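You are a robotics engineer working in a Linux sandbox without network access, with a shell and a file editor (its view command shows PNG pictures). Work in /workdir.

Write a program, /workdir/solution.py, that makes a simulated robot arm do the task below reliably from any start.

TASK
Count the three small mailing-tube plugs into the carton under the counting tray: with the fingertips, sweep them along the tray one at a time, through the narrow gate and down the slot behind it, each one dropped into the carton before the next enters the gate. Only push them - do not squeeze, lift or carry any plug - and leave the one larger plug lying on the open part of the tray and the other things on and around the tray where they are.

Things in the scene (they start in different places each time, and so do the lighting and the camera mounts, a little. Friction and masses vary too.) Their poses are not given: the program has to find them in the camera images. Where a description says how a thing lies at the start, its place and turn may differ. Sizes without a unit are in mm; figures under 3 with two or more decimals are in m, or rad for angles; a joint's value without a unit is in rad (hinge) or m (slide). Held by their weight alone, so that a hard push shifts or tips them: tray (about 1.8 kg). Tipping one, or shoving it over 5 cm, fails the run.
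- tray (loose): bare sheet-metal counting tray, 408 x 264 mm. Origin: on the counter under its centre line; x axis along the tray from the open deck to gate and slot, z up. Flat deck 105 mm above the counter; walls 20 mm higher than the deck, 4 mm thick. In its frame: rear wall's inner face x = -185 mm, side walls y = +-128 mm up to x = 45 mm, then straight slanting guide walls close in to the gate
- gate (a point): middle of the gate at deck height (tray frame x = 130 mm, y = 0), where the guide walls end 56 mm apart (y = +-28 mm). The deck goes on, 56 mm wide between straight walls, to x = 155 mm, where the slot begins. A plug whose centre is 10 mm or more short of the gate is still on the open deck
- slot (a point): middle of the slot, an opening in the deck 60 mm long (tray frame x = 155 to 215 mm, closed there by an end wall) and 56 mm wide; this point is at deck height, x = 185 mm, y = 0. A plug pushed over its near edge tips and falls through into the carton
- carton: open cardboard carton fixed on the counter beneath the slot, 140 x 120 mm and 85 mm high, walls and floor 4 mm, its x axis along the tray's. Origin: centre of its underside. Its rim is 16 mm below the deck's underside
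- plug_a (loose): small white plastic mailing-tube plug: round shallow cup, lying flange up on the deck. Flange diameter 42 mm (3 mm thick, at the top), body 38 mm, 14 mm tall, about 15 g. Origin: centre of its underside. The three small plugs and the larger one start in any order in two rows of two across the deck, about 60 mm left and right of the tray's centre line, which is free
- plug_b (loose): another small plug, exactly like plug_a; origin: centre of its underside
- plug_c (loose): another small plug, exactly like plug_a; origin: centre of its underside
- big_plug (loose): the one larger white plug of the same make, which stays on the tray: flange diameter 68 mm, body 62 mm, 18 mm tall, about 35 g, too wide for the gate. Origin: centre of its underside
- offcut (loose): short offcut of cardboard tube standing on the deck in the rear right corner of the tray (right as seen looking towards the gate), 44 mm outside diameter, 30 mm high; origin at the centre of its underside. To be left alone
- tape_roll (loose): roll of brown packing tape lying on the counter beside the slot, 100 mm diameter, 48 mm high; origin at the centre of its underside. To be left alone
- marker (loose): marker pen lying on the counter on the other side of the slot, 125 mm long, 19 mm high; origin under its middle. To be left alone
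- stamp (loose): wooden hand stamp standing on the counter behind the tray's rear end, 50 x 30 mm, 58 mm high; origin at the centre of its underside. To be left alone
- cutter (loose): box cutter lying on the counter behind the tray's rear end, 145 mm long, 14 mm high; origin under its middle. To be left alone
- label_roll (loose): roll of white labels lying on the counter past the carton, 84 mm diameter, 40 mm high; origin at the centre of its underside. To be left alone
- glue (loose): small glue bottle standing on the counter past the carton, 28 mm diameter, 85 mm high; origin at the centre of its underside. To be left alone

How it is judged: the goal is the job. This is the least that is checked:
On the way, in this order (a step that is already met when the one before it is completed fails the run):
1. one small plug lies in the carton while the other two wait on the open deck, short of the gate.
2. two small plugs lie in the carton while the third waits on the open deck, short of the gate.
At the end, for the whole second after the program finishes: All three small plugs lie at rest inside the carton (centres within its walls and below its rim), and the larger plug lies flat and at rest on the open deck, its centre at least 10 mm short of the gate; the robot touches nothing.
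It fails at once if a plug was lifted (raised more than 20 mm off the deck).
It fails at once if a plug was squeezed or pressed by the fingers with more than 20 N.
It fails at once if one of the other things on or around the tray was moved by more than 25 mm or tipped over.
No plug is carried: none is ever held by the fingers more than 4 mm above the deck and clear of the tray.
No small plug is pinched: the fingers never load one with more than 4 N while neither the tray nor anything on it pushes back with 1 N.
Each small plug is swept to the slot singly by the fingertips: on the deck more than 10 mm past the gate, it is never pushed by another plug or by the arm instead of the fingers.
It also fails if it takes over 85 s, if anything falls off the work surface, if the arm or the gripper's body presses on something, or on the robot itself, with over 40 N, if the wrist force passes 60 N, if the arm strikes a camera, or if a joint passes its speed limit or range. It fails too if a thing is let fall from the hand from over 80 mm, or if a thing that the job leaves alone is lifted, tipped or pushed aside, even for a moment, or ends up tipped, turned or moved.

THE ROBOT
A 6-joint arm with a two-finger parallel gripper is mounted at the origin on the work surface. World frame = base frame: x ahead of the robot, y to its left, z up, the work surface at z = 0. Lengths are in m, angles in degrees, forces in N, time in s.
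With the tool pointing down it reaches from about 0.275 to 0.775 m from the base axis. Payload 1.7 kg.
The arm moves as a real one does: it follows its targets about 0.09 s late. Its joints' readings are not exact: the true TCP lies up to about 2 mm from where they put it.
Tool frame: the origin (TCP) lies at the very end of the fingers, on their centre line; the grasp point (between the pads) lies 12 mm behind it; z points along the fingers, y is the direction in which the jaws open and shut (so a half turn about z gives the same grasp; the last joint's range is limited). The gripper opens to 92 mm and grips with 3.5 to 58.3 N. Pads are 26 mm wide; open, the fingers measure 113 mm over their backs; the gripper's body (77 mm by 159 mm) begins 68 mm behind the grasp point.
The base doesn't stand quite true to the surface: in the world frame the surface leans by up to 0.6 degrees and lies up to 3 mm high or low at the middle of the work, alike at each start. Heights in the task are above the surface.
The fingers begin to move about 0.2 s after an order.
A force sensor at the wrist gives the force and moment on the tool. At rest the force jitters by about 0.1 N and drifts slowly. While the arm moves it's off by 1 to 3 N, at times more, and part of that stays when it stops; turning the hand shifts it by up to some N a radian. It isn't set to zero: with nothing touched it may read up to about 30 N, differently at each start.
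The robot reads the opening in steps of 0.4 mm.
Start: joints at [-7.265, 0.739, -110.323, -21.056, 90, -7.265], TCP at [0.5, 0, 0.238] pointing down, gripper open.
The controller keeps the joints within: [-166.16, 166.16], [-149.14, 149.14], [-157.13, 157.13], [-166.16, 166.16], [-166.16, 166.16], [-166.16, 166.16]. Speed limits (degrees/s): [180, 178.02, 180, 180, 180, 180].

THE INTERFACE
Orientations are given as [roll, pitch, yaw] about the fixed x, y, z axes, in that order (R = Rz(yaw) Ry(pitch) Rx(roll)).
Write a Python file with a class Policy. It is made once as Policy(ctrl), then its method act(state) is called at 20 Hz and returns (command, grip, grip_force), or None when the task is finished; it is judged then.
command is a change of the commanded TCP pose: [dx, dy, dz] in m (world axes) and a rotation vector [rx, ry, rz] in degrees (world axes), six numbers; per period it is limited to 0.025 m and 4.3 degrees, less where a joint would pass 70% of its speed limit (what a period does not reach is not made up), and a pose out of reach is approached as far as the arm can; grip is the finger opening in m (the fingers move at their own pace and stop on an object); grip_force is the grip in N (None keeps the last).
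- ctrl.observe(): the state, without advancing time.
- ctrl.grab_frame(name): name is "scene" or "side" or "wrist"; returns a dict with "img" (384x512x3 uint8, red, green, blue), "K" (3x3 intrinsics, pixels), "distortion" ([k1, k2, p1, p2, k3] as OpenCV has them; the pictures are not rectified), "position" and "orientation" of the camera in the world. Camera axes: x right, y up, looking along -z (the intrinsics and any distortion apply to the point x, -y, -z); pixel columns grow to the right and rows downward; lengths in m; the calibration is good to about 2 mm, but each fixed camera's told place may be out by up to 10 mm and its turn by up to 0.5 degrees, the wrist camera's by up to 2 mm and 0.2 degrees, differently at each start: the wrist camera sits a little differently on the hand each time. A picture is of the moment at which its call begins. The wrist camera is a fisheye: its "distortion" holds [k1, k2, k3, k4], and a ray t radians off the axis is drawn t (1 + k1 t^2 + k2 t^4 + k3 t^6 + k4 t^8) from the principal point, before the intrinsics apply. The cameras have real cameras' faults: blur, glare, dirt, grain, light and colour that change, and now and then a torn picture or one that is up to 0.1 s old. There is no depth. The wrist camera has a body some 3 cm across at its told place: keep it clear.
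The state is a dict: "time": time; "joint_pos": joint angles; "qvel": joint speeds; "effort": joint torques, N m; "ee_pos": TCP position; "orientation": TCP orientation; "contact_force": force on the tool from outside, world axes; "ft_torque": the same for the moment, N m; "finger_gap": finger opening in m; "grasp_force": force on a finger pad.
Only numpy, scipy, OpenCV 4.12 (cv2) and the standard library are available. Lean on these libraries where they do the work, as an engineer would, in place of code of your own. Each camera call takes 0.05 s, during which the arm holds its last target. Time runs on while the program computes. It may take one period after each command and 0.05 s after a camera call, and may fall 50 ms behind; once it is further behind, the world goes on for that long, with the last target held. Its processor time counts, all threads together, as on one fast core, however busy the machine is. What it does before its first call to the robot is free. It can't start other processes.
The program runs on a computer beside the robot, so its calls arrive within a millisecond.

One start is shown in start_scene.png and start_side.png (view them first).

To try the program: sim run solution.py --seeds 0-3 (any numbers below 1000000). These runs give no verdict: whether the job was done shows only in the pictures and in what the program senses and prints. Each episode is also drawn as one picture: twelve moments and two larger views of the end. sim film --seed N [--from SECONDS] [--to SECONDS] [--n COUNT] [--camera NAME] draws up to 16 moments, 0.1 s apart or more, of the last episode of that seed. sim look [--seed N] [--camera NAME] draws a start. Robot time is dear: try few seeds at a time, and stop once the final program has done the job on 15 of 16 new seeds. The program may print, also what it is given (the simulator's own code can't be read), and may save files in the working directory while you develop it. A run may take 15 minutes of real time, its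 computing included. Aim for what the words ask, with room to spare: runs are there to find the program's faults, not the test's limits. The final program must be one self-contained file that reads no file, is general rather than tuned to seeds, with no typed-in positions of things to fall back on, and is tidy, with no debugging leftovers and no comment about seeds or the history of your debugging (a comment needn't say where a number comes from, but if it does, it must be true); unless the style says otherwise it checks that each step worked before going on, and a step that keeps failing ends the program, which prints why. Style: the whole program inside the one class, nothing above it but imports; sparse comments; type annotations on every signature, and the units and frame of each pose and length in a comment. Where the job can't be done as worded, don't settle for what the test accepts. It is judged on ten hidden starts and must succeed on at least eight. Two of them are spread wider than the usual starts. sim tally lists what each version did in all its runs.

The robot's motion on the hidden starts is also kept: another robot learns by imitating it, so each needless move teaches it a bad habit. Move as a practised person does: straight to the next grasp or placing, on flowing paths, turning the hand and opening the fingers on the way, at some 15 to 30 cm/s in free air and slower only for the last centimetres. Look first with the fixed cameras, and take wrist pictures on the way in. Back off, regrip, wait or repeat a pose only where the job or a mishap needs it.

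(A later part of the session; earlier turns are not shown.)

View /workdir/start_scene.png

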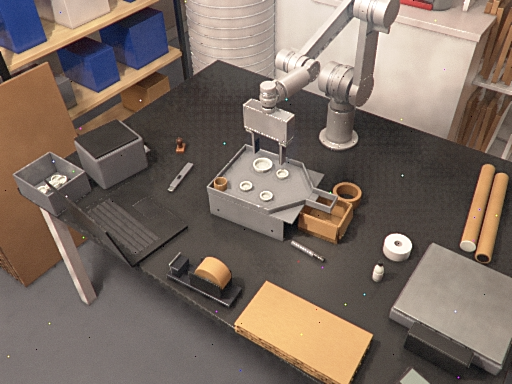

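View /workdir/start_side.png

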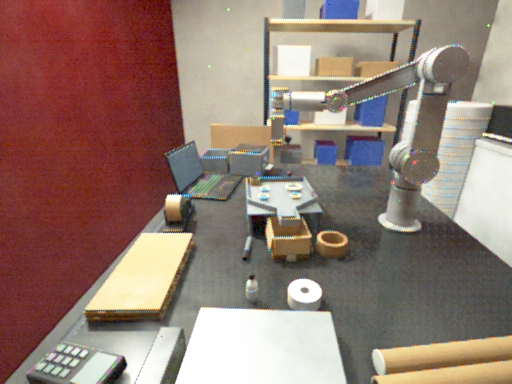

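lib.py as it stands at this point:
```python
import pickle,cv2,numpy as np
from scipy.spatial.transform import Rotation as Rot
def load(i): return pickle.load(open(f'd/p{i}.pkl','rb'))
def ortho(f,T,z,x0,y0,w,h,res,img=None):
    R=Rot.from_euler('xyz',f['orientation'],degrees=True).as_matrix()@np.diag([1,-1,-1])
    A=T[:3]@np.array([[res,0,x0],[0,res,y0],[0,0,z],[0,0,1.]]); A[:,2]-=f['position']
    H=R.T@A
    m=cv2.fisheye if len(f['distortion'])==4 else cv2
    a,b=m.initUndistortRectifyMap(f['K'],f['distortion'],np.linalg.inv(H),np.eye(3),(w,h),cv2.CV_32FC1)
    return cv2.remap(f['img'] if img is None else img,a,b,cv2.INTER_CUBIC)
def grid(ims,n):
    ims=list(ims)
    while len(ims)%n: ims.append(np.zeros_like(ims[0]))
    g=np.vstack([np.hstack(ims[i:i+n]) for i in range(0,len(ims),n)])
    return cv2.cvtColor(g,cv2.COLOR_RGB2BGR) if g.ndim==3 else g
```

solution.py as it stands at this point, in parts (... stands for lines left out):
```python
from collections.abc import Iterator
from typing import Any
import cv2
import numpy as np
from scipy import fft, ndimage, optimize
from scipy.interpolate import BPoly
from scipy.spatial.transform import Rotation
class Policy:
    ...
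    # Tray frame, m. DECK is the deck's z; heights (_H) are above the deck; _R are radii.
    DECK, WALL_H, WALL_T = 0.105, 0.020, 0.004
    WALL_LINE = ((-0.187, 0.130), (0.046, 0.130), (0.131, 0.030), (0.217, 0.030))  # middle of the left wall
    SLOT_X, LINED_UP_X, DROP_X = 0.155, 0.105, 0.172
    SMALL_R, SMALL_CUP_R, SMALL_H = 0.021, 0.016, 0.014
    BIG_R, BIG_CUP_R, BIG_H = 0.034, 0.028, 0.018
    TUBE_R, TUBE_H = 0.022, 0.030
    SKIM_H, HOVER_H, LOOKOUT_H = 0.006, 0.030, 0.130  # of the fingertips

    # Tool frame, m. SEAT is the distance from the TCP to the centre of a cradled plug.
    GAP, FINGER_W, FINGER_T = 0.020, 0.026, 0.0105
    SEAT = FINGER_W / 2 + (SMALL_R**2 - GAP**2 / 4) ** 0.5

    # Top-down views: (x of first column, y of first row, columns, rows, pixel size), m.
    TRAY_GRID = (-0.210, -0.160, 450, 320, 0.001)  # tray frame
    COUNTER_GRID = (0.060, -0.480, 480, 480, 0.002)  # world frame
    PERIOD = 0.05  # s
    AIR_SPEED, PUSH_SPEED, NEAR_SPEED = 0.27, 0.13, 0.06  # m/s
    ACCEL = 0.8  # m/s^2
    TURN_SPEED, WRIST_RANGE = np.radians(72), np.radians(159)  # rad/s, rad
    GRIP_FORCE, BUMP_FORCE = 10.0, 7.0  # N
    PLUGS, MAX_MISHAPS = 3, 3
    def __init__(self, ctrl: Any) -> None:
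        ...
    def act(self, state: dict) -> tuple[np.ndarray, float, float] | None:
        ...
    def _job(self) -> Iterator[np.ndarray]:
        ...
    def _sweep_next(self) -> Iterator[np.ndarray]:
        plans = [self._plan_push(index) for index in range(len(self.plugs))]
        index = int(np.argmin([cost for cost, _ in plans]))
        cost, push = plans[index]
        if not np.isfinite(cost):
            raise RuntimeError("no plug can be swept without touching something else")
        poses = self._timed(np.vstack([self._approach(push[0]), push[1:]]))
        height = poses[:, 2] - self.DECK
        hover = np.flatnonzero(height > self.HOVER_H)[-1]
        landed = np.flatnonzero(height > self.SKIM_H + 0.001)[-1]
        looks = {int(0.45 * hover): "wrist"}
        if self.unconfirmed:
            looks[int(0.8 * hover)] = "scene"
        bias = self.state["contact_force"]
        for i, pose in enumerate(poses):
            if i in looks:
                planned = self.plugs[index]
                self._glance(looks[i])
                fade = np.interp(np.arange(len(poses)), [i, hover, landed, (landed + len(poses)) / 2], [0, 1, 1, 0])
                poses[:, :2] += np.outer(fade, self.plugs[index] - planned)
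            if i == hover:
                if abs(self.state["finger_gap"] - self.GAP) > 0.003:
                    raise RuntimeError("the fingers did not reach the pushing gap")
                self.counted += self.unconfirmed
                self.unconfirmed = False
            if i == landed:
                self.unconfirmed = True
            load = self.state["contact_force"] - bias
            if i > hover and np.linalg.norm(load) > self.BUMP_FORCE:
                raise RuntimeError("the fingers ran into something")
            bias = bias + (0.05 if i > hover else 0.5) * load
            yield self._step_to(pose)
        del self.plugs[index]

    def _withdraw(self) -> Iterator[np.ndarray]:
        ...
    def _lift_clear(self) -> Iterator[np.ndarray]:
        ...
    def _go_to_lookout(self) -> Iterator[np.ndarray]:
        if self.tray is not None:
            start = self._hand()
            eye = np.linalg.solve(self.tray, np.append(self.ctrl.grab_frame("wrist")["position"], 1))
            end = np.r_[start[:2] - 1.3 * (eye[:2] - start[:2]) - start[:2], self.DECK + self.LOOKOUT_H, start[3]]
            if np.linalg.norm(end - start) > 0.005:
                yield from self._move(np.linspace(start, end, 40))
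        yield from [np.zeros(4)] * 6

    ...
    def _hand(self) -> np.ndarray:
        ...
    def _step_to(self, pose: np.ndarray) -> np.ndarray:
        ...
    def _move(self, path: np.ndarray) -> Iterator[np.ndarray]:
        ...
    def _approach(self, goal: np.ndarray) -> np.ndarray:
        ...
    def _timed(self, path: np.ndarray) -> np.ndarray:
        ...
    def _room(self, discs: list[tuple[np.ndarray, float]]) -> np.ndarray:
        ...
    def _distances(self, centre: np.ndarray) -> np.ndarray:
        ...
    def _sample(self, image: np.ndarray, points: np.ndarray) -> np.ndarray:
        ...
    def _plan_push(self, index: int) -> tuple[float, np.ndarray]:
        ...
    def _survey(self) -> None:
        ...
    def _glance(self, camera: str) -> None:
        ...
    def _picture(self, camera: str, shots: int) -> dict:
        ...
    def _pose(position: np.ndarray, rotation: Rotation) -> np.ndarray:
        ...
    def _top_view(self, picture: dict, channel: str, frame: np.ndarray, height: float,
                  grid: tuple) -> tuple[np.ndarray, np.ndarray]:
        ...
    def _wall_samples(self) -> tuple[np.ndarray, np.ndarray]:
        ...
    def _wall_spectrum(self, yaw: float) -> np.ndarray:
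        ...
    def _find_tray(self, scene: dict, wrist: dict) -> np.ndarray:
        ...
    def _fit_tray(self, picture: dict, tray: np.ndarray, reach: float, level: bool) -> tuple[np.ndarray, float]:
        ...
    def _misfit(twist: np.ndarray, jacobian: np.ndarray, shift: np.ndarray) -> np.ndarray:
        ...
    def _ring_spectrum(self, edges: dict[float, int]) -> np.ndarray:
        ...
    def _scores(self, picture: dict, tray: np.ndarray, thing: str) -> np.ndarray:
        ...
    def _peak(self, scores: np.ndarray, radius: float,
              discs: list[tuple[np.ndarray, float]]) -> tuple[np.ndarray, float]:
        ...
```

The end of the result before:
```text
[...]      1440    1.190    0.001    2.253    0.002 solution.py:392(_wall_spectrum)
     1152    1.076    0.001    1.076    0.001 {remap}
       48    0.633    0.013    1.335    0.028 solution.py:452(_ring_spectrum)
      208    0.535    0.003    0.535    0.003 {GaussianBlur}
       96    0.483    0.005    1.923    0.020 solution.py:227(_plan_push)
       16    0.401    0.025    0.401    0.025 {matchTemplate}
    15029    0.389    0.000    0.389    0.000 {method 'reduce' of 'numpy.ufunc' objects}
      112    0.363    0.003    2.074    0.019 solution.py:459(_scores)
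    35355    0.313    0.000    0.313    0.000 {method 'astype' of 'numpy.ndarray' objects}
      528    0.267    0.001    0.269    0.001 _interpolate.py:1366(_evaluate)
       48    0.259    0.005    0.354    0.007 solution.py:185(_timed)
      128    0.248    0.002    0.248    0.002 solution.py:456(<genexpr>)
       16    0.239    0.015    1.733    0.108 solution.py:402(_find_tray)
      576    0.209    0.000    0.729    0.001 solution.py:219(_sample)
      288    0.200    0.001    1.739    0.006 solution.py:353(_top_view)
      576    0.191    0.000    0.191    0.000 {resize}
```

```bash
cd /workdir; cat > wrap.txt <<'E'


import pickle, time
class _Rec:
    def __init__(s,c): s.c=c; s.frames=[]
    def observe(s): return s.c.observe()
    def grab_frame(s,n):
        st=s.c.observe(); f=s.c.grab_frame(n); s.frames.append((n,st,f)); return f
_Base=Policy
class Policy(_Base):
    def __init__(s,c):
        super().__init__(_Rec(c)); s.log=[]; s.ev=[]
    def _peak(s,*a):
        r=super()._peak(*a); s.ev.append(('peak',s.state['time'],(r[0]*1e3).round().tolist(),round(r[1],2))); return r
    def _fit_tray(s,p,t,*a,**k):
        r=super()._fit_tray(p,t,*a,**k); s.ev.append(('fit',s.state['time'],len(p['distortion']),((r[0]-(t if s.tray is None else s.tray))[:3,3]*1e3).round(1).tolist(),round(float(r[1]),2))); return r
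    def act(s,st):
        r=super().act(st)
        s.log.append(dict(st,target=s.target.copy(),tray=s.tray,plugs=[p.copy() for p in s.plugs],big=s.big,tube=s.tube))
        if r is None:
            s.ctrl.grab_frame('wrist'); s.ctrl.grab_frame('scene')
            T=s.tray if s.tray is not None else np.eye(4)
            name='/workdir/d/r_%d.pkl'%(time.time()*1000%1e9)
            pickle.dump(dict(log=s.log,ev=s.ev,frames=s.ctrl.frames),open(name,'wb')); print(name,'t=%.2f'%st['time'])
        return r
E
cat solution.py wrap.txt > dev.py; sim run dev.py --seeds 0-1; ls pics
```

```text
seed 0: ran (15.61 s, 0.06 s of it while the program computed)
  peaks (forces smoothed over 0.04 s; joint_speed as a share of its limit): {'wrist_N': 1.5, 'joint_speed': 0.44}
  printed:
    Counted 3 plugs into the carton.
    /workdir/d/r_220669766.pkl t=14.11
seed 1: ran (16.12 s, 0.12 s of it while the program computed)
  peaks (forces smoothed over 0.04 s; joint_speed as a share of its limit): {'wrist_N': 1.51, 'joint_speed': 0.48}
  printed:
    Counted 3 plugs into the carton.
    /workdir/d/r_220670958.pkl t=14.62
seed 0 drawn, picture: /workdir/pics/film_18_0.png
seed 1 drawn, picture: /workdir/pics/film_18_1.png
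2 run
film_18_0.png
film_18_1.png
```

View /workdir/pics/film_18_0.png

```bash
cd /workdir; python3 -c "import matplotlib" ; cat > an.py <<'E'
from lib import *; import sys
np.set_printoptions(precision=1,suppress=True,linewidth=200)
def plot(t,ys,title,h=200,w=1600):
    im=np.full((h,w,3),255,np.uint8); lo=min(np.min(y) for y in ys); hi=max(np.max(y) for y in ys)+1e-9
    for k in range(int(t[-1])+1): cv2.line(im,(int(k/t[-1]*w),0),(int(k/t[-1]*w),h),(220,220,220))
    for y,c in zip(ys,[(255,0,0),(0,160,0),(0,0,255),(0,0,0)]): cv2.polylines(im,[np.c_[t/t[-1]*w,h-5-(y-lo)/(hi-lo)*(h-10)].astype(np.int32)],False,c,1,cv2.LINE_AA)
    cv2.putText(im,'%s [%.1f, %.1f]'%(title,lo,hi),(5,15),0,.5,(0,0,0)); return im
r=pickle.load(open(sys.argv[1],'rb')); L=r['log']; T=L[-1]['tray']; Ti=np.linalg.inv(T)
t=np.array([l['time'] for l in L]); p=np.array([l['ee_pos'] for l in L]); g=np.array([l['target'] for l in L]); F=np.array([l['contact_force'] for l in L])
q=(p@Ti[:3,:3].T+Ti[:3,3])*1e3; v=np.r_[0,np.linalg.norm(np.diff(p,axis=0),axis=1)/np.diff(t)]*1e3
cv2.imwrite('o.png',grid([plot(t,[q[:,0],q[:,1]],'xy'),plot(t,[np.minimum(q[:,2]-105,60)],'h'),plot(t,[v],'v'),plot(t,list((F-F[0]).T),'F'),plot(t,[np.array([l['joint_pos'][5] for l in L])],'j6',100),plot(t,[np.array([l['finger_gap'] for l in L])*1e3],'gap',100)],1))
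for e in r['ev']: print(e)
print('gaps',[(round(a,2),round(b,2)) for a,b in zip(t,np.diff(t)) if b>.051]); print('final err',(p[-1]-g[-1,:3])*1e3)
cv2.imwrite('w.png',grid([f['img'] for n,s,f in r['frames'][5:]],4))
E
python3 an.py d/r_220669766.pkl
```

View /workdir/o.png

View /workdir/w.png

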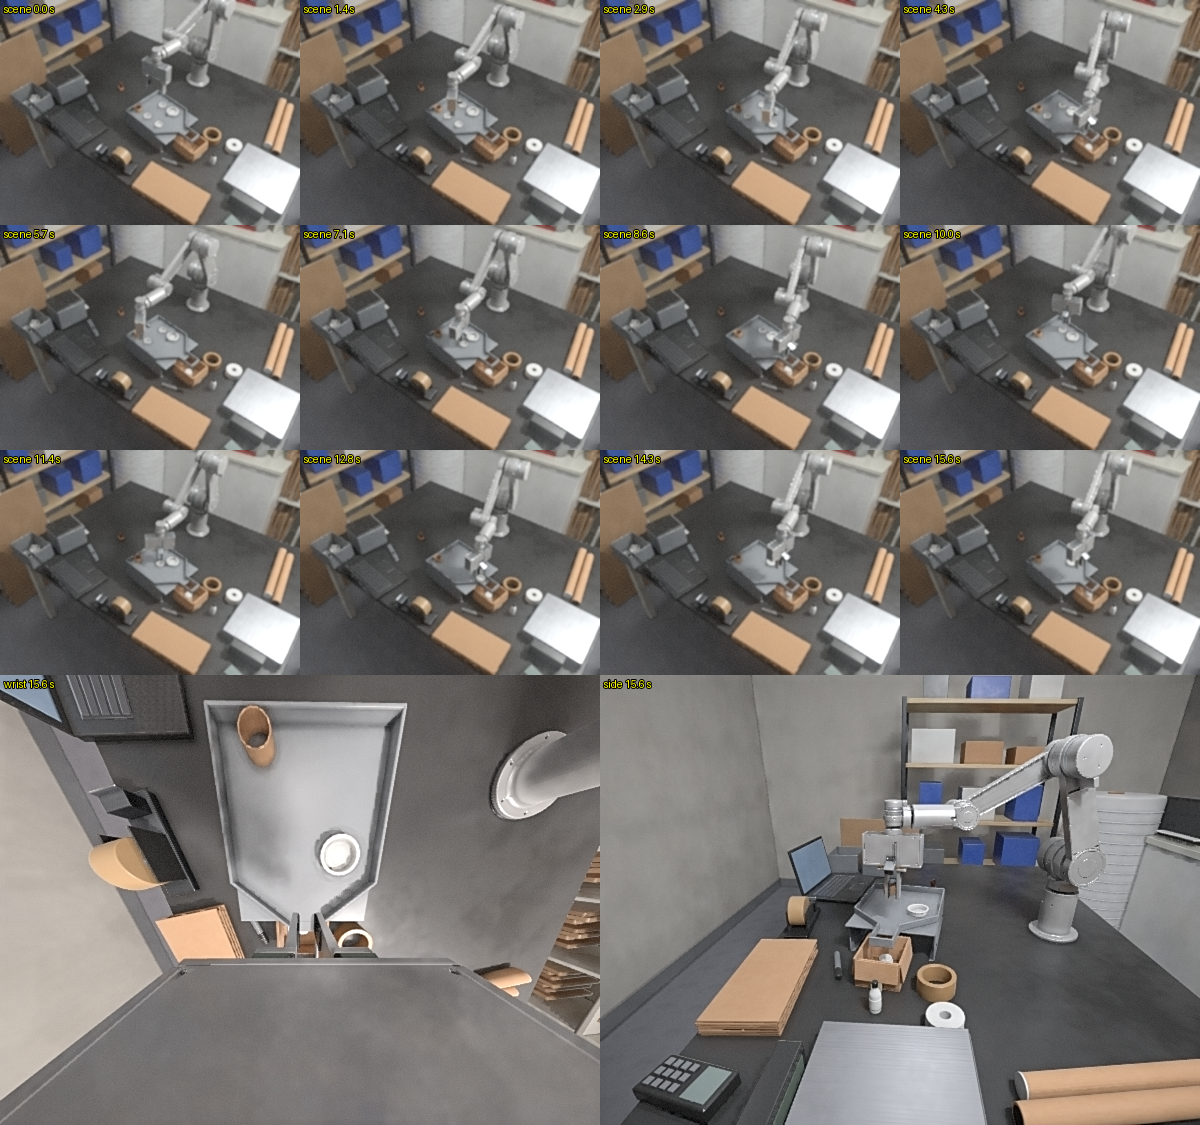

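```text
('fit', 0.0, 4, [3.7, -1.0, 0.0], 0.86)
('fit', 0.0, 4, [0.5, 0.2, -0.4], 0.85)
('fit', 0.0, 5, [-13.4, 2.2, -0.1], 0.78)
('fit', 0.0, 5, [-12.9, 2.0, -0.1], 0.79)
('peak', 0.0, [-2.0, 62.0], 0.84)
('peak', 0.0, [-158.0, -67.0], 0.88)
('peak', 0.0, [-78.0, -66.0], 1.17)
('peak', 0.0, [12.0, -65.0], 1.07)
('peak', 0.0, [-83.0, 61.0], 1.05)
('fit', 0.8583, 4, [0.5, -0.8, 0.0], 0.48)
('fit', 0.8583, 4, [-1.8, -0.2, -0.9], 0.71)
('peak', 0.8583, [-76.0, -64.0], 0.48)
('peak', 0.8583, [14.0, -64.0], 0.35)
('peak', 0.8583, [-83.0, 61.0], 0.19)
('peak', 0.8583, [154.0, -10.0], 0.23)
('fit', 4.7583, 4, [1.4, -1.7, 0.0], 0.56)
('fit', 4.7583, 4, [1.5, -1.4, 0.0], 0.53)
('peak', 4.7583, [-78.0, -65.0], 0.78)
('peak', 4.7583, [-82.0, 59.0], 0.44)
('peak', 4.7583, [-90.0, -74.0], 0.17)
('fit', 5.3083, 5, [-13.6, 2.9, -0.1], 0.6)
('fit', 5.3083, 5, [-14.4, 2.8, -0.1], 0.6)
('peak', 5.3083, [-76.0, -69.0], 0.34)
('peak', 5.3083, [-83.0, 59.0], 0.63)
('peak', 5.3083, [-103.0, 86.0], 0.32)
('fit', 9.2083, 4, [0.6, -1.0, 0.0], 0.48)
('fit', 9.2083, 4, [0.6, -1.0, -0.1], 0.52)
('peak', 9.2083, [-82.0, 61.0], 0.46)
('peak', 9.2083, [-58.0, 87.0], 0.14)
('fit', 9.7583, 5, [-13.1, 2.2, -0.1], 0.75)
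('fit', 9.7583, 5, [-12.6, 3.1, -0.1], 0.67)
('peak', 9.7583, [-82.0, 64.0], 0.43)
('peak', 9.7583, [-43.0, 0.0], 0.3)
('fit', 14.1083, 5, [-13.1, 2.4, -0.1], 0.67)
('fit', 14.1083, 5, [-12.9, 3.0, -0.1], 0.67)
('peak', 14.1083, [5.0, -109.0], 0.34)
('fit', 14.1083, 4, [1.5, -1.2, 0.0], 0.55)
('fit', 14.1083, 4, [2.4, -1.4, -0.0], 0.55)
('peak', 14.1083, [134.0, -6.0], 0.14)
gaps [(np.float64(0.0), np.float64(0.41)), (np.float64(0.86), np.float64(0.1)), (np.float64(4.76), np.float64(0.1)), (np.float64(5.31), np.float64(0.1)), (np.float64(9.21), np.float64(0.1)), (np.float64(9.76), np.float64(0.1))]
final err [-0.1  3.2 -1.7]
Traceback (most recent call last):
  File "<string>", line 1, in <module>
    import matplotlib
ModuleNotFoundError: No module named 'matplotlib'
```

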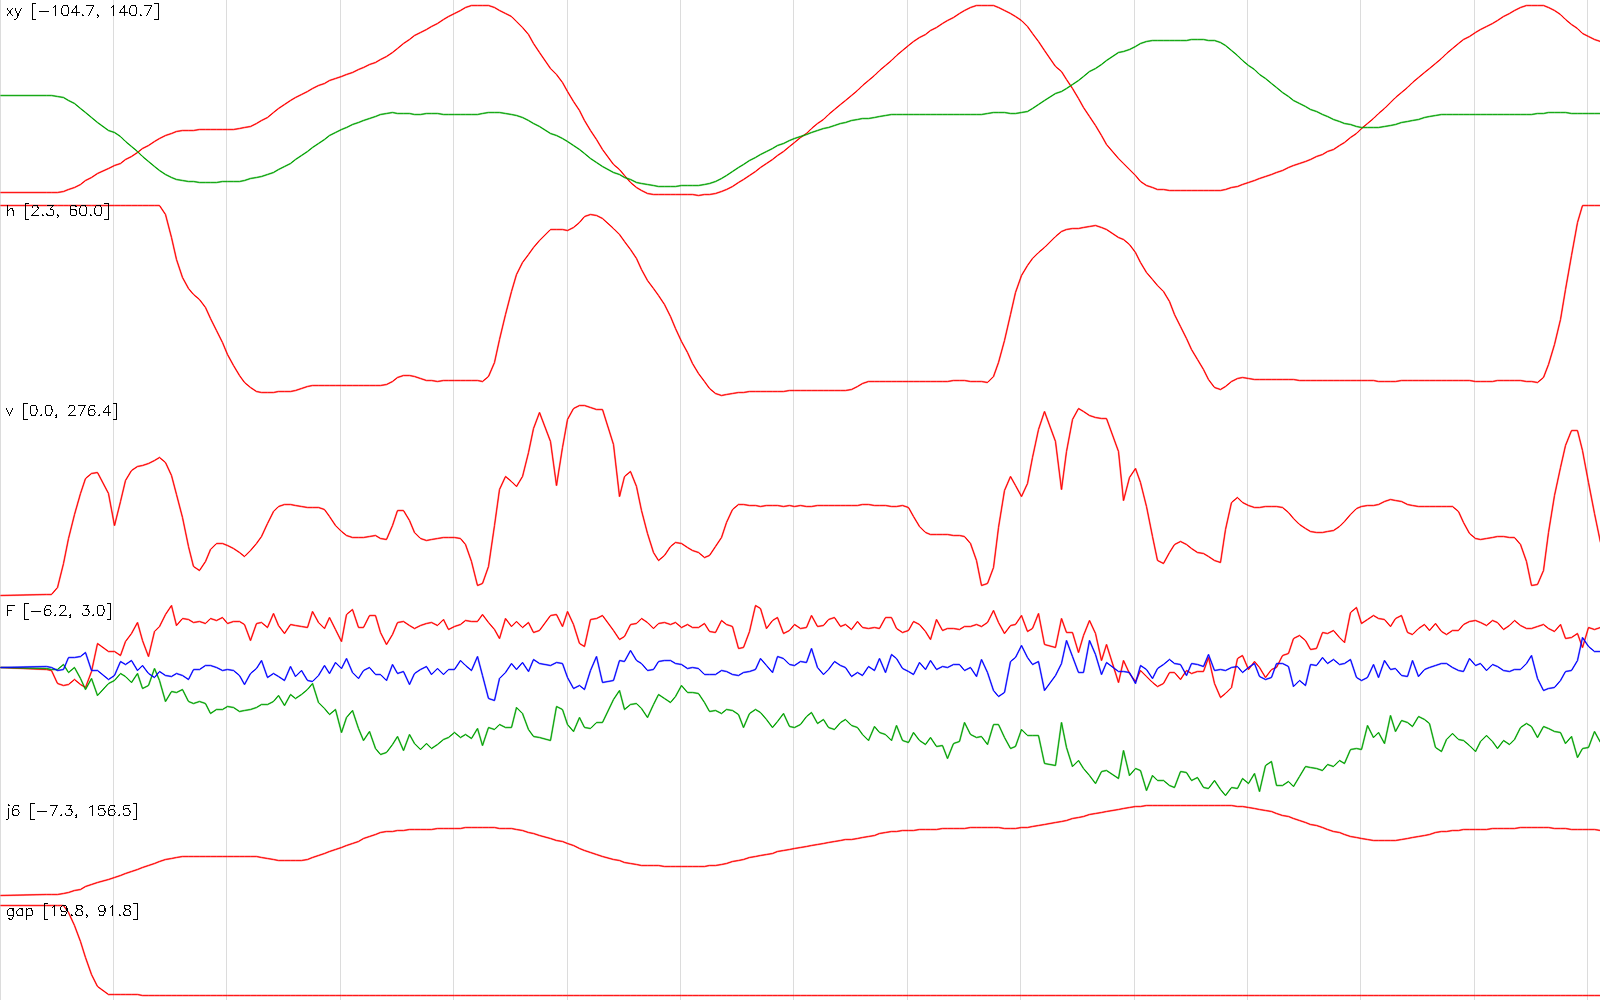

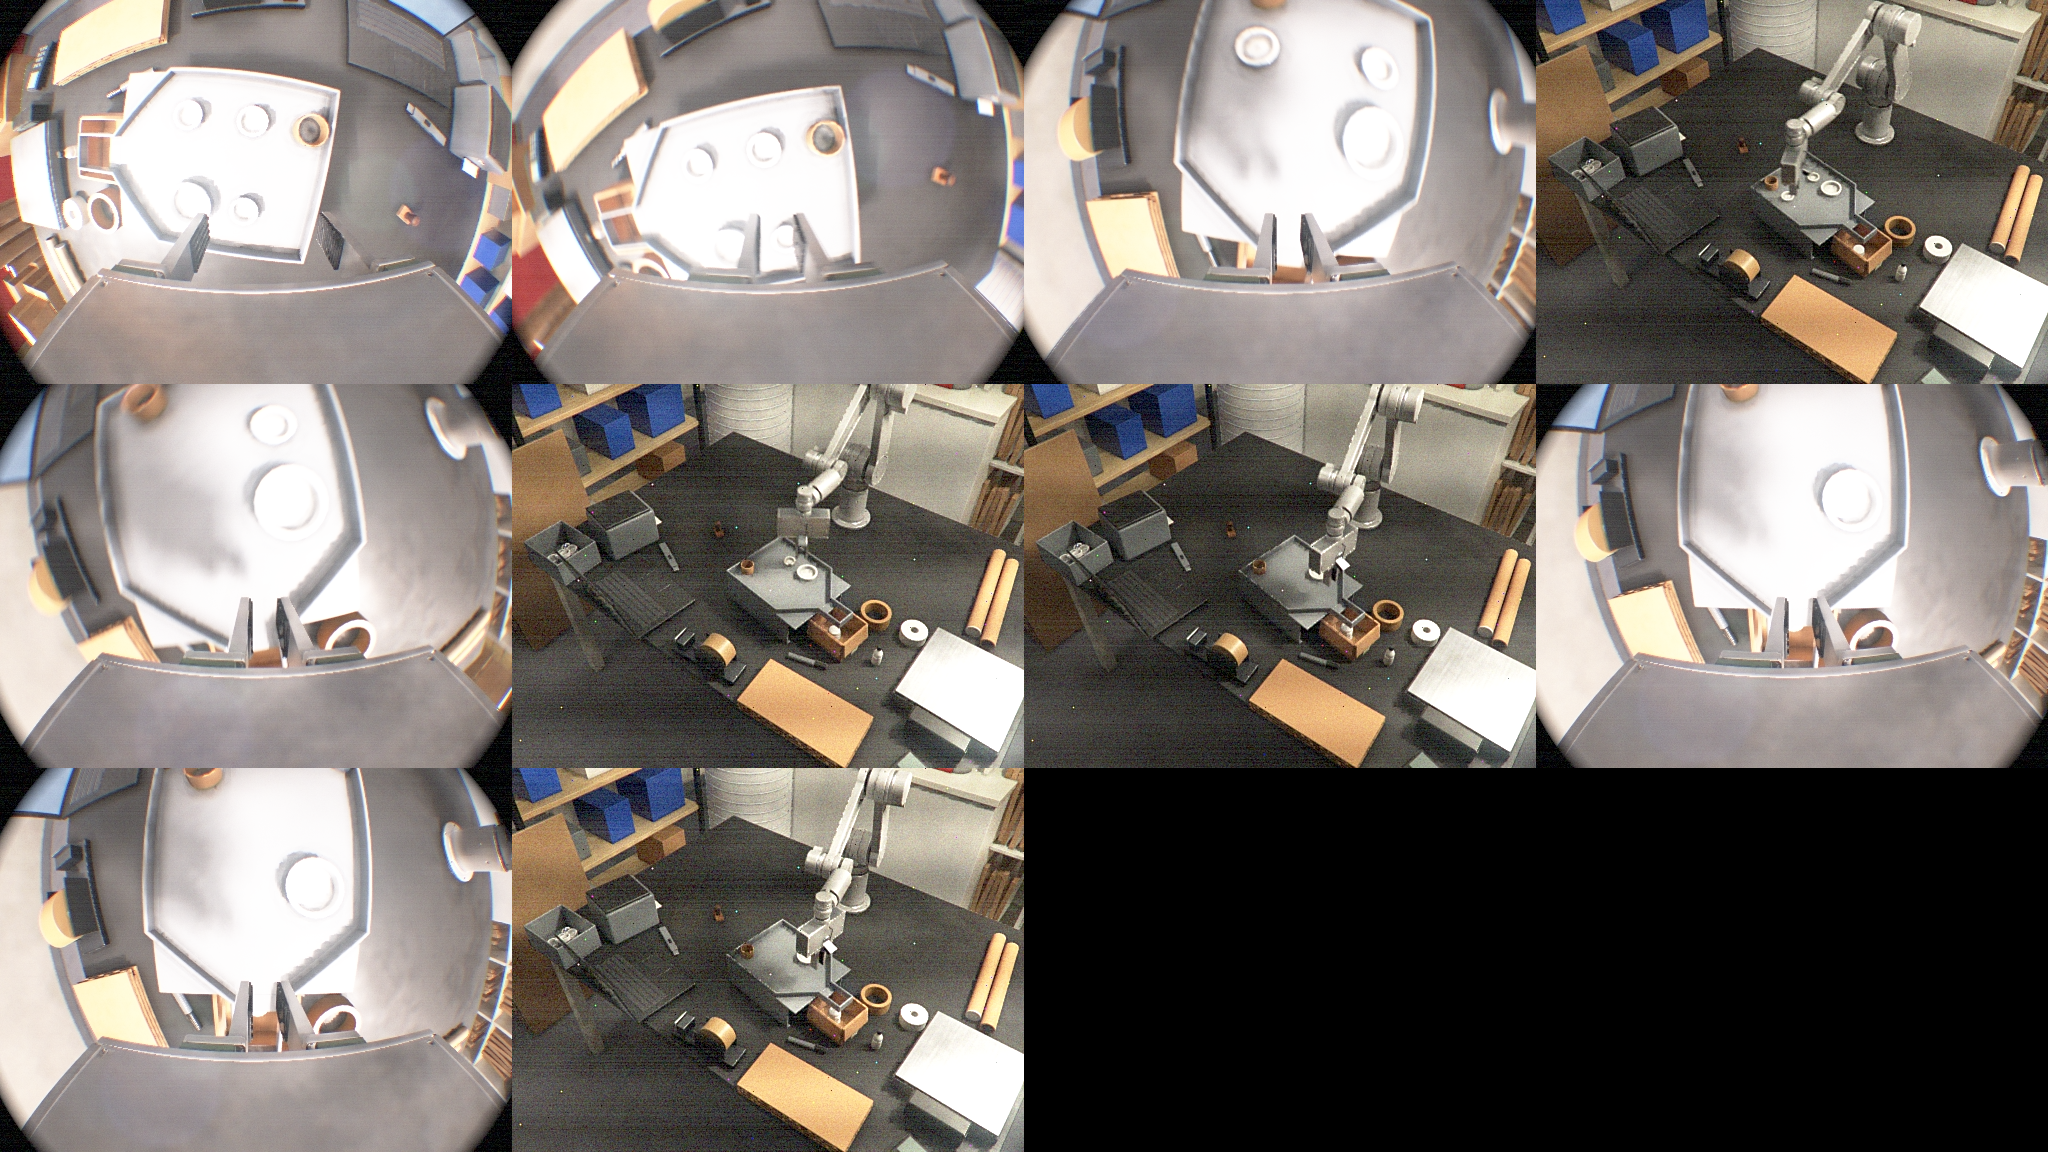

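```bash
cd /workdir; cat > an2.py <<'E'
exec(open('an.py').read().split("r=pickle")[0])
ims=[]
for fn in sys.argv[1:]:
    r=pickle.load(open(fn,'rb')); L=r['log']; T=L[-1]['tray']
    t=np.array([l['time'] for l in L]); p=np.array([l['ee_pos'] for l in L]); g=np.array([l['target'] for l in L]); o=np.array([l['orientation'] for l in L])
    tc=np.r_[t[1:]-.05,t[-1]+1]  # time at which each command was issued
    best=[]
    for d in np.arange(.02,.14,.01):
        gi=np.column_stack([np.interp(t-d,tc+.05,c) for c in g.T]); best.append((np.sqrt(((p-gi[:,:3])**2).mean()),d,gi))
    _,d,gi=min(best,key=lambda b:b[0]); print(d,[round(b[0]*1e3,2) for b in best])
    e=(p-gi[:,:3])@T[:3,:3]*1e3; h=(p-T[:3,3])@T[:3,2]*1e3-105
    ims+=[plot(t,list(e.T),'err tray xyz',300),plot(t,[np.minimum(h,40)],'h',80),plot(t,[(o[:,0]%360)-180,o[:,1],(o[:,2]-np.degrees(gi[:,3])+180)%360-180],'ang',120)]
cv2.imwrite('o.png',grid(ims,1))
E
python3 an2.py d/r_220669766.pkl d/r_220670958.pkl
```

View /workdir/o.png

```text
0.09999999999999999 [np.float64(6.02), np.float64(5.25), np.float64(4.49), np.float64(3.75), np.float64(3.04), np.float64(2.36), np.float64(1.77), np.float64(1.37), np.float64(1.34), np.float64(1.69), np.float64(2.26), np.float64(2.93)]
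0.09999999999999999 [np.float64(5.75), np.float64(5.03), np.float64(4.33), np.float64(3.64), np.float64(2.98), np.float64(2.36), np.float64(1.84), np.float64(1.5), np.float64(1.48), np.float64(1.78), np.float64(2.29), np.float64(2.89)]
```

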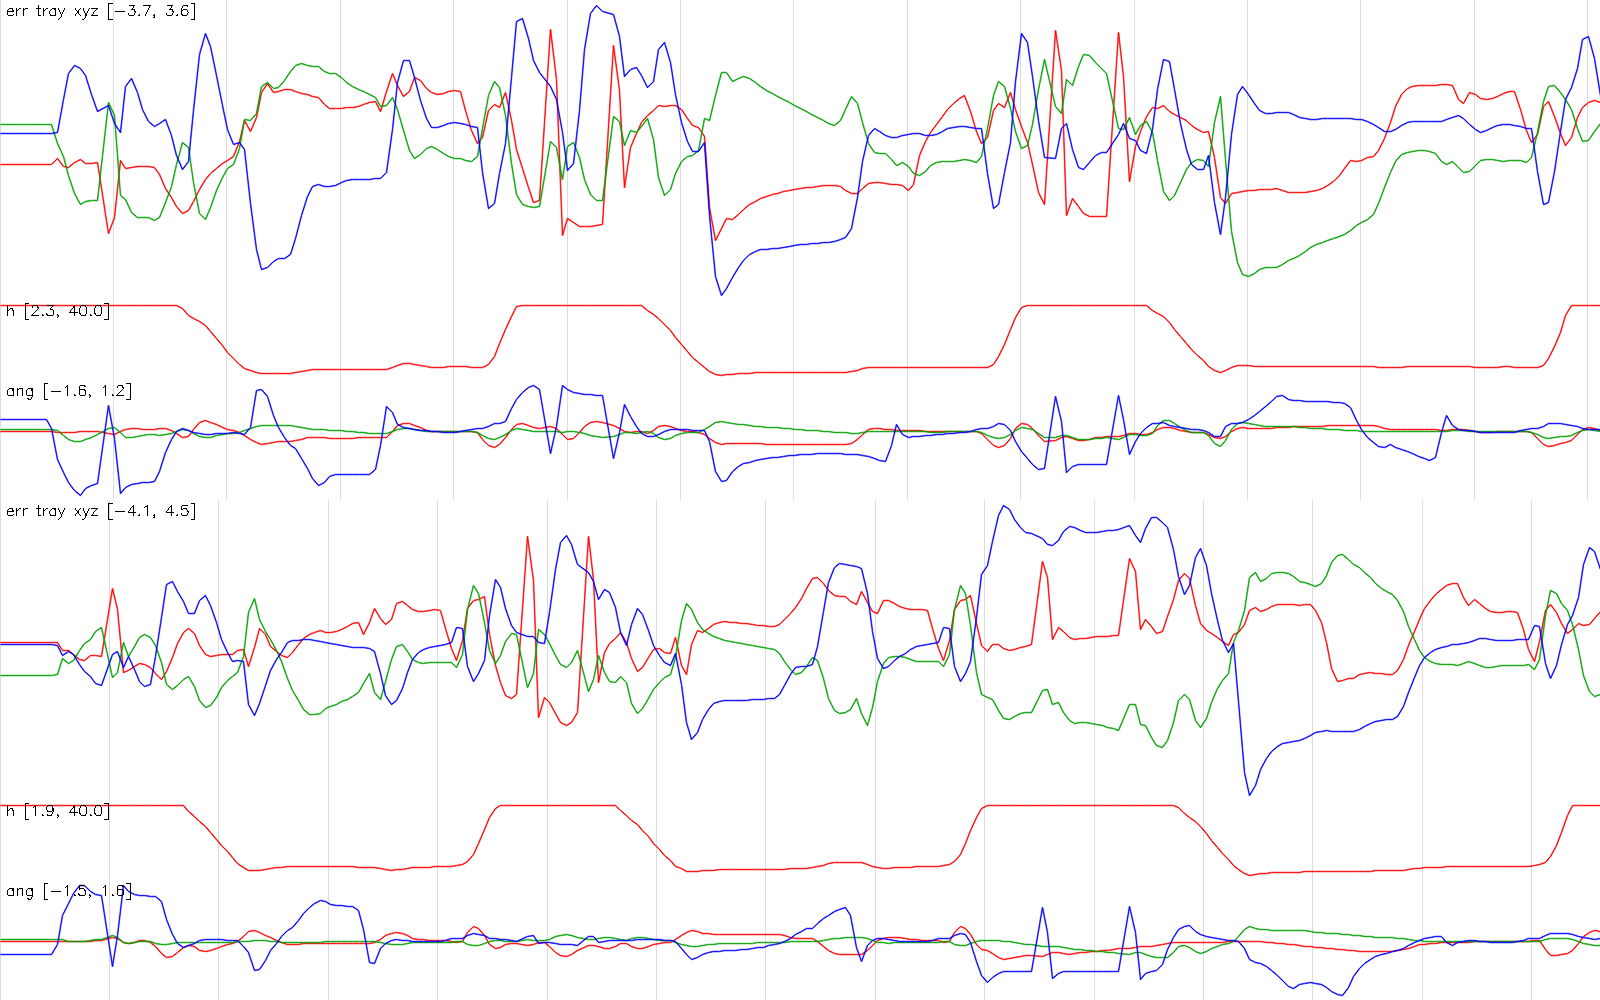

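```bash
cd /workdir; cat > an3.py <<'E'
from lib import *; import sys
np.set_printoptions(precision=4,suppress=True,linewidth=200)
X=[];Y=[]
for fn in sys.argv[1:]:
    L=pickle.load(open(fn,'rb'))['log']
    t=np.array([l['time'] for l in L]); p=np.array([l['ee_pos'] for l in L]); g=np.array([l['target'] for l in L]); tc=np.r_[t[1:]-.05,t[-1]+1]
    G=lambda d: np.column_stack([np.interp(t-d,tc+.05,c) for c in g.T])[:,:3]
    e=p-G(.095); v=(G(.07)-G(.12))/.05; a=(G(.045)+G(.145)-2*G(.095))/.05**2
    u=(p[:,0]+1j*p[:,1]); u/=abs(u)
    def rt(w): c=(w[:,0]+1j*w[:,1])/u; return np.c_[c.real,c.imag,w[:,2]]
    low=(p[:,2]<.14)
    X.append(np.c_[rt(v),rt(a),np.tanh(rt(v)/.01),np.ones(len(t))][low]); Y.append(rt(e)[low])
X=np.vstack(X);Y=np.vstack(Y); print(Y.std(0)*1e3)
for cols in ([0,1,2,9],[0,1,2,3,4,5,9],list(range(10))):
    M=np.linalg.lstsq(X[:,cols],Y,rcond=None)[0]; r=Y-X[:,cols]@M; print(M.T, r.std(0)*1e3, abs(r).max(0)*1e3)
E
python3 an3.py d/r_220669766.pkl d/r_220670958.pkl
```

```text
[1.062  1.1541 1.4587]
[[ 0.0164 -0.0025 -0.0089  0.0001]
 [-0.0027 -0.004   0.005   0.0004]
 [ 0.0186 -0.006  -0.0119  0.0002]] [0.6314 1.0882 1.0477] [2.874  2.8157 3.5125]
[[ 0.0163 -0.0026 -0.0091 -0.0011 -0.0005 -0.0008  0.0001]
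 [-0.003  -0.0034  0.0034 -0.0002 -0.0008  0.0001  0.0004]
 [ 0.0182 -0.0059 -0.0134 -0.0007 -0.0011 -0.0007  0.0002]] [0.5844 1.0742 1.0055] [2.7863 2.8453 3.6784]
[[ 0.0223 -0.0007 -0.0076 -0.0011 -0.0005 -0.0008 -0.0004 -0.0002 -0.0002  0.0001]
 [ 0.0003  0.0066  0.0128 -0.0002 -0.001  -0.     -0.0001 -0.001  -0.001   0.0003]
 [ 0.0188  0.0019 -0.0017 -0.0007 -0.0014 -0.0008  0.0001 -0.0007 -0.0011  0.    ]] [0.555  1.0162 0.9602] [2.6167 2.3697 3.719 ]
```

```bash
cd /workdir; cat > an4.py <<'E'
from lib import *; import sys
np.set_printoptions(precision=2,suppress=True,linewidth=200)
for gain,ff in [(0,0),(.15,0),(.25,0),(.35,0),(.45,0),(0,.019),(.25,.019)]:
  R=[]
  for fn in sys.argv[1:]:
    L=pickle.load(open(fn,'rb'))['log']
    t=np.array([l['time'] for l in L]); p=np.array([l['ee_pos'] for l in L]); g=np.array([l['target'] for l in L]); tc=np.r_[t[1:]-.05,t[-1]+1]
    G=lambda d: np.column_stack([np.interp(t-d,tc+.05,c) for c in g.T])[:,:3]
    e=p-G(.095); v=(G(.07)-G(.12))/.05; e[:,2]-=ff*(v[:,:2]*p[:,:2]).sum(1)/np.linalg.norm(p[:,:2],axis=1)
    tr=np.zeros((len(t)+3,3)); out=np.zeros_like(e)
    for k in range(len(t)):
        out[k]=e[k]+tr[k]; tr[k+3]=np.clip(tr[k+2]-gain*out[k],-.004,.004)
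    T=L[-1]['tray']; R.append((out@T[:3,:3])[p[:,2]<.125]*1e3)
  R=np.vstack(R); print(gain,ff,R.std(0),R.min(0),R.max(0))
E
python3 an4.py d/r_220669766.pkl d/r_220670958.pkl
```

```text
0 0 [1.04 1.15 1.35] [-2.57 -2.68 -4.06] [2.11 2.72 2.75]
0.15 0 [0.77 0.94 1.38] [-3.38 -2.78 -5.7 ] [1.76 2.85 3.04]
0.25 0 [0.69 0.89 1.28] [-3.26 -3.32 -4.88] [1.78 2.64 3.07]
0.35 0 [0.71 0.91 1.26] [-3.27 -3.86 -4.28] [2.02 2.55 3.62]
0.45 0 [0.87 1.01 1.3 ] [-3.58 -4.3  -3.94] [2.2  2.8  3.67]
0 0.019 [1.04 1.14 0.97] [-2.57 -2.67 -3.38] [2.11 2.71 2.99]
0.25 0.019 [0.69 0.89 1.12] [-3.26 -3.31 -3.57] [1.78 2.64 2.56]
```

```bash
cd /workdir; python3 - <<'E'
s=open('solution.py').read()
a=s.index("            eye = np.linalg.solve(self.tray, np.append(self.ctrl.grab"); b=s.index("            if np.linalg.norm(end - start)")
s=s[:a]+"            end = np.array([0, 0, self.DECK + self.LOOKOUT_H, start[3]])\n"+s[b:]
s=s.replace('looks[int(0.8 * hover)] = "scene"','looks[hover] = "scene"').replace("0.006, 0.030, 0.130","0.007, 0.030, 0.130")
open('solution.py','w').write(s)
E
cat > exp.txt <<'E'

_B2=Policy
class Policy(_B2):
    def touch(s,x,y):
        h=s._hand(); yield from s._move(s._approach(np.r_[x,y,s.DECK+.007,h[3]]))
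        yield from [np.zeros(4)]*6
        f0=s.state['contact_force'][2]; out=[]
        for k in range(60):
            yield np.array([0,0,-.0003,0])
            z=np.linalg.solve(s.tray,np.r_[s.state['ee_pos'],1])[2]-s.DECK; f=s.state['contact_force'][2]-f0
            out.append((round(float(z*1e3),1),round(float(f),1)))
            if f>5: break
        print('touch',x,y,out[-7:])
        yield np.array([0,0,.006,0])
    def _job(s):
        s._survey()
        for k in range(2):
            yield from s._sweep_next()
            for j in range(14):
                s.ctrl.grab_frame('scene'); s.ctrl.grab_frame('wrist'); yield np.zeros(4)
        yield from s.touch(.09,0)
        yield from s.touch(-.09,0)
        yield from s._withdraw()
E
cat solution.py wrap.txt exp.txt > dev.py; sim run dev.py --seeds 2,4,8,12 || sim run dev.py --seeds 2-5
```

```text
seed 2: ran (20.7 s, 0.1 s of it while the program computed)
  peaks (forces smoothed over 0.04 s; joint_speed as a share of its limit): {'wrist_N': 7.78, 'joint_speed': 0.5}
  printed:
    touch 0.09 0 [(-0.7, -0.2), (-1.0, -0.3), (-1.3, -0.0), (-1.6, 0.0), (-1.9, -0.1), (-2.1, 4.1), (-2.1, 5.4)]
    touch -0.09 0 [(-0.4, -0.1), (-0.7, 0.2), (-1.0, 0.3), (-1.3, 0.3), (-1.5, 3.6), (-1.6, 4.6), (-1.6, 6.1)]
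    /workdir/d/r_220859760.pkl t=19.20
seed 4: ran (21.01 s, 0.06 s of it while the program computed)
  peaks (forces smoothed over 0.04 s; joint_speed as a share of its limit): {'wrist_N': 9.79, 'joint_speed': 0.36}
  printed:
    touch 0.09 0 [(0.8, 0.0), (0.5, -0.1), (0.2, 0.1), (-0.1, 0.1), (-0.4, -0.1), (-0.7, 0.9), (-0.8, 7.3)]
    touch -0.09 0 [(1.4, 0.1), (1.1, 0.1), (0.8, 0.0), (0.5, -0.0), (0.2, -0.1), (-0.0, 4.6), (-0.0, 5.3)]
    /workdir/d/r_220863684.pkl t=19.51
seed 8: stopped at 10.07 s: the program stopped with an error, or used up its computing time (10.07 s, 0.12 s of it while the program computed)
  peaks (forces smoothed over 0.04 s; joint_speed as a share of its limit): {'wrist_N': 10.61, 'joint_speed': 0.5}
  printed:
    Traceback (most recent call last):
      File "/workdir/dev.py", line 492, in act
        r=super().act(st)
      File "/workdir/dev.py", line 74, in act
        step = next(self.script, None)
      File "/workdir/dev.py", line 517, in _job
        yield from s._sweep_next()
      File "/workdir/dev.py", line 127, in _sweep_next
        raise RuntimeError("the fingers ran into something")
    RuntimeError: the fingers ran into something
seed 12: ran (21.21 s, 0.16 s of it while the program computed)
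  peaks (forces smoothed over 0.04 s; joint_speed as a share of its limit): {'wrist_N': 10.29, 'joint_speed': 0.5}
  printed:
    touch 0.09 0 [(-2.2, -0.1), (-2.5, -0.3), (-2.8, -0.2), (-3.1, -0.2), (-3.4, -0.3), (-3.7, -0.4), (-3.9, 6.3)]
    touch -0.09 0 [(0.2, 0.3), (-0.1, 0.6), (-0.4, 0.6), (-0.7, 0.6), (-1.0, 0.6), (-1.3, 0.6), (-1.5, 7.4)]
    /workdir/d/r_220862888.pkl t=19.71
seed 2 drawn, picture: /workdir/pics/film_22_2.png
seed 4 drawn, picture: /workdir/pics/film_22_4.png
seed 8 drawn, picture: /workdir/pics/film_22_8.png
seed 12 drawn, picture: /workdir/pics/film_22_12.png
4 run
```

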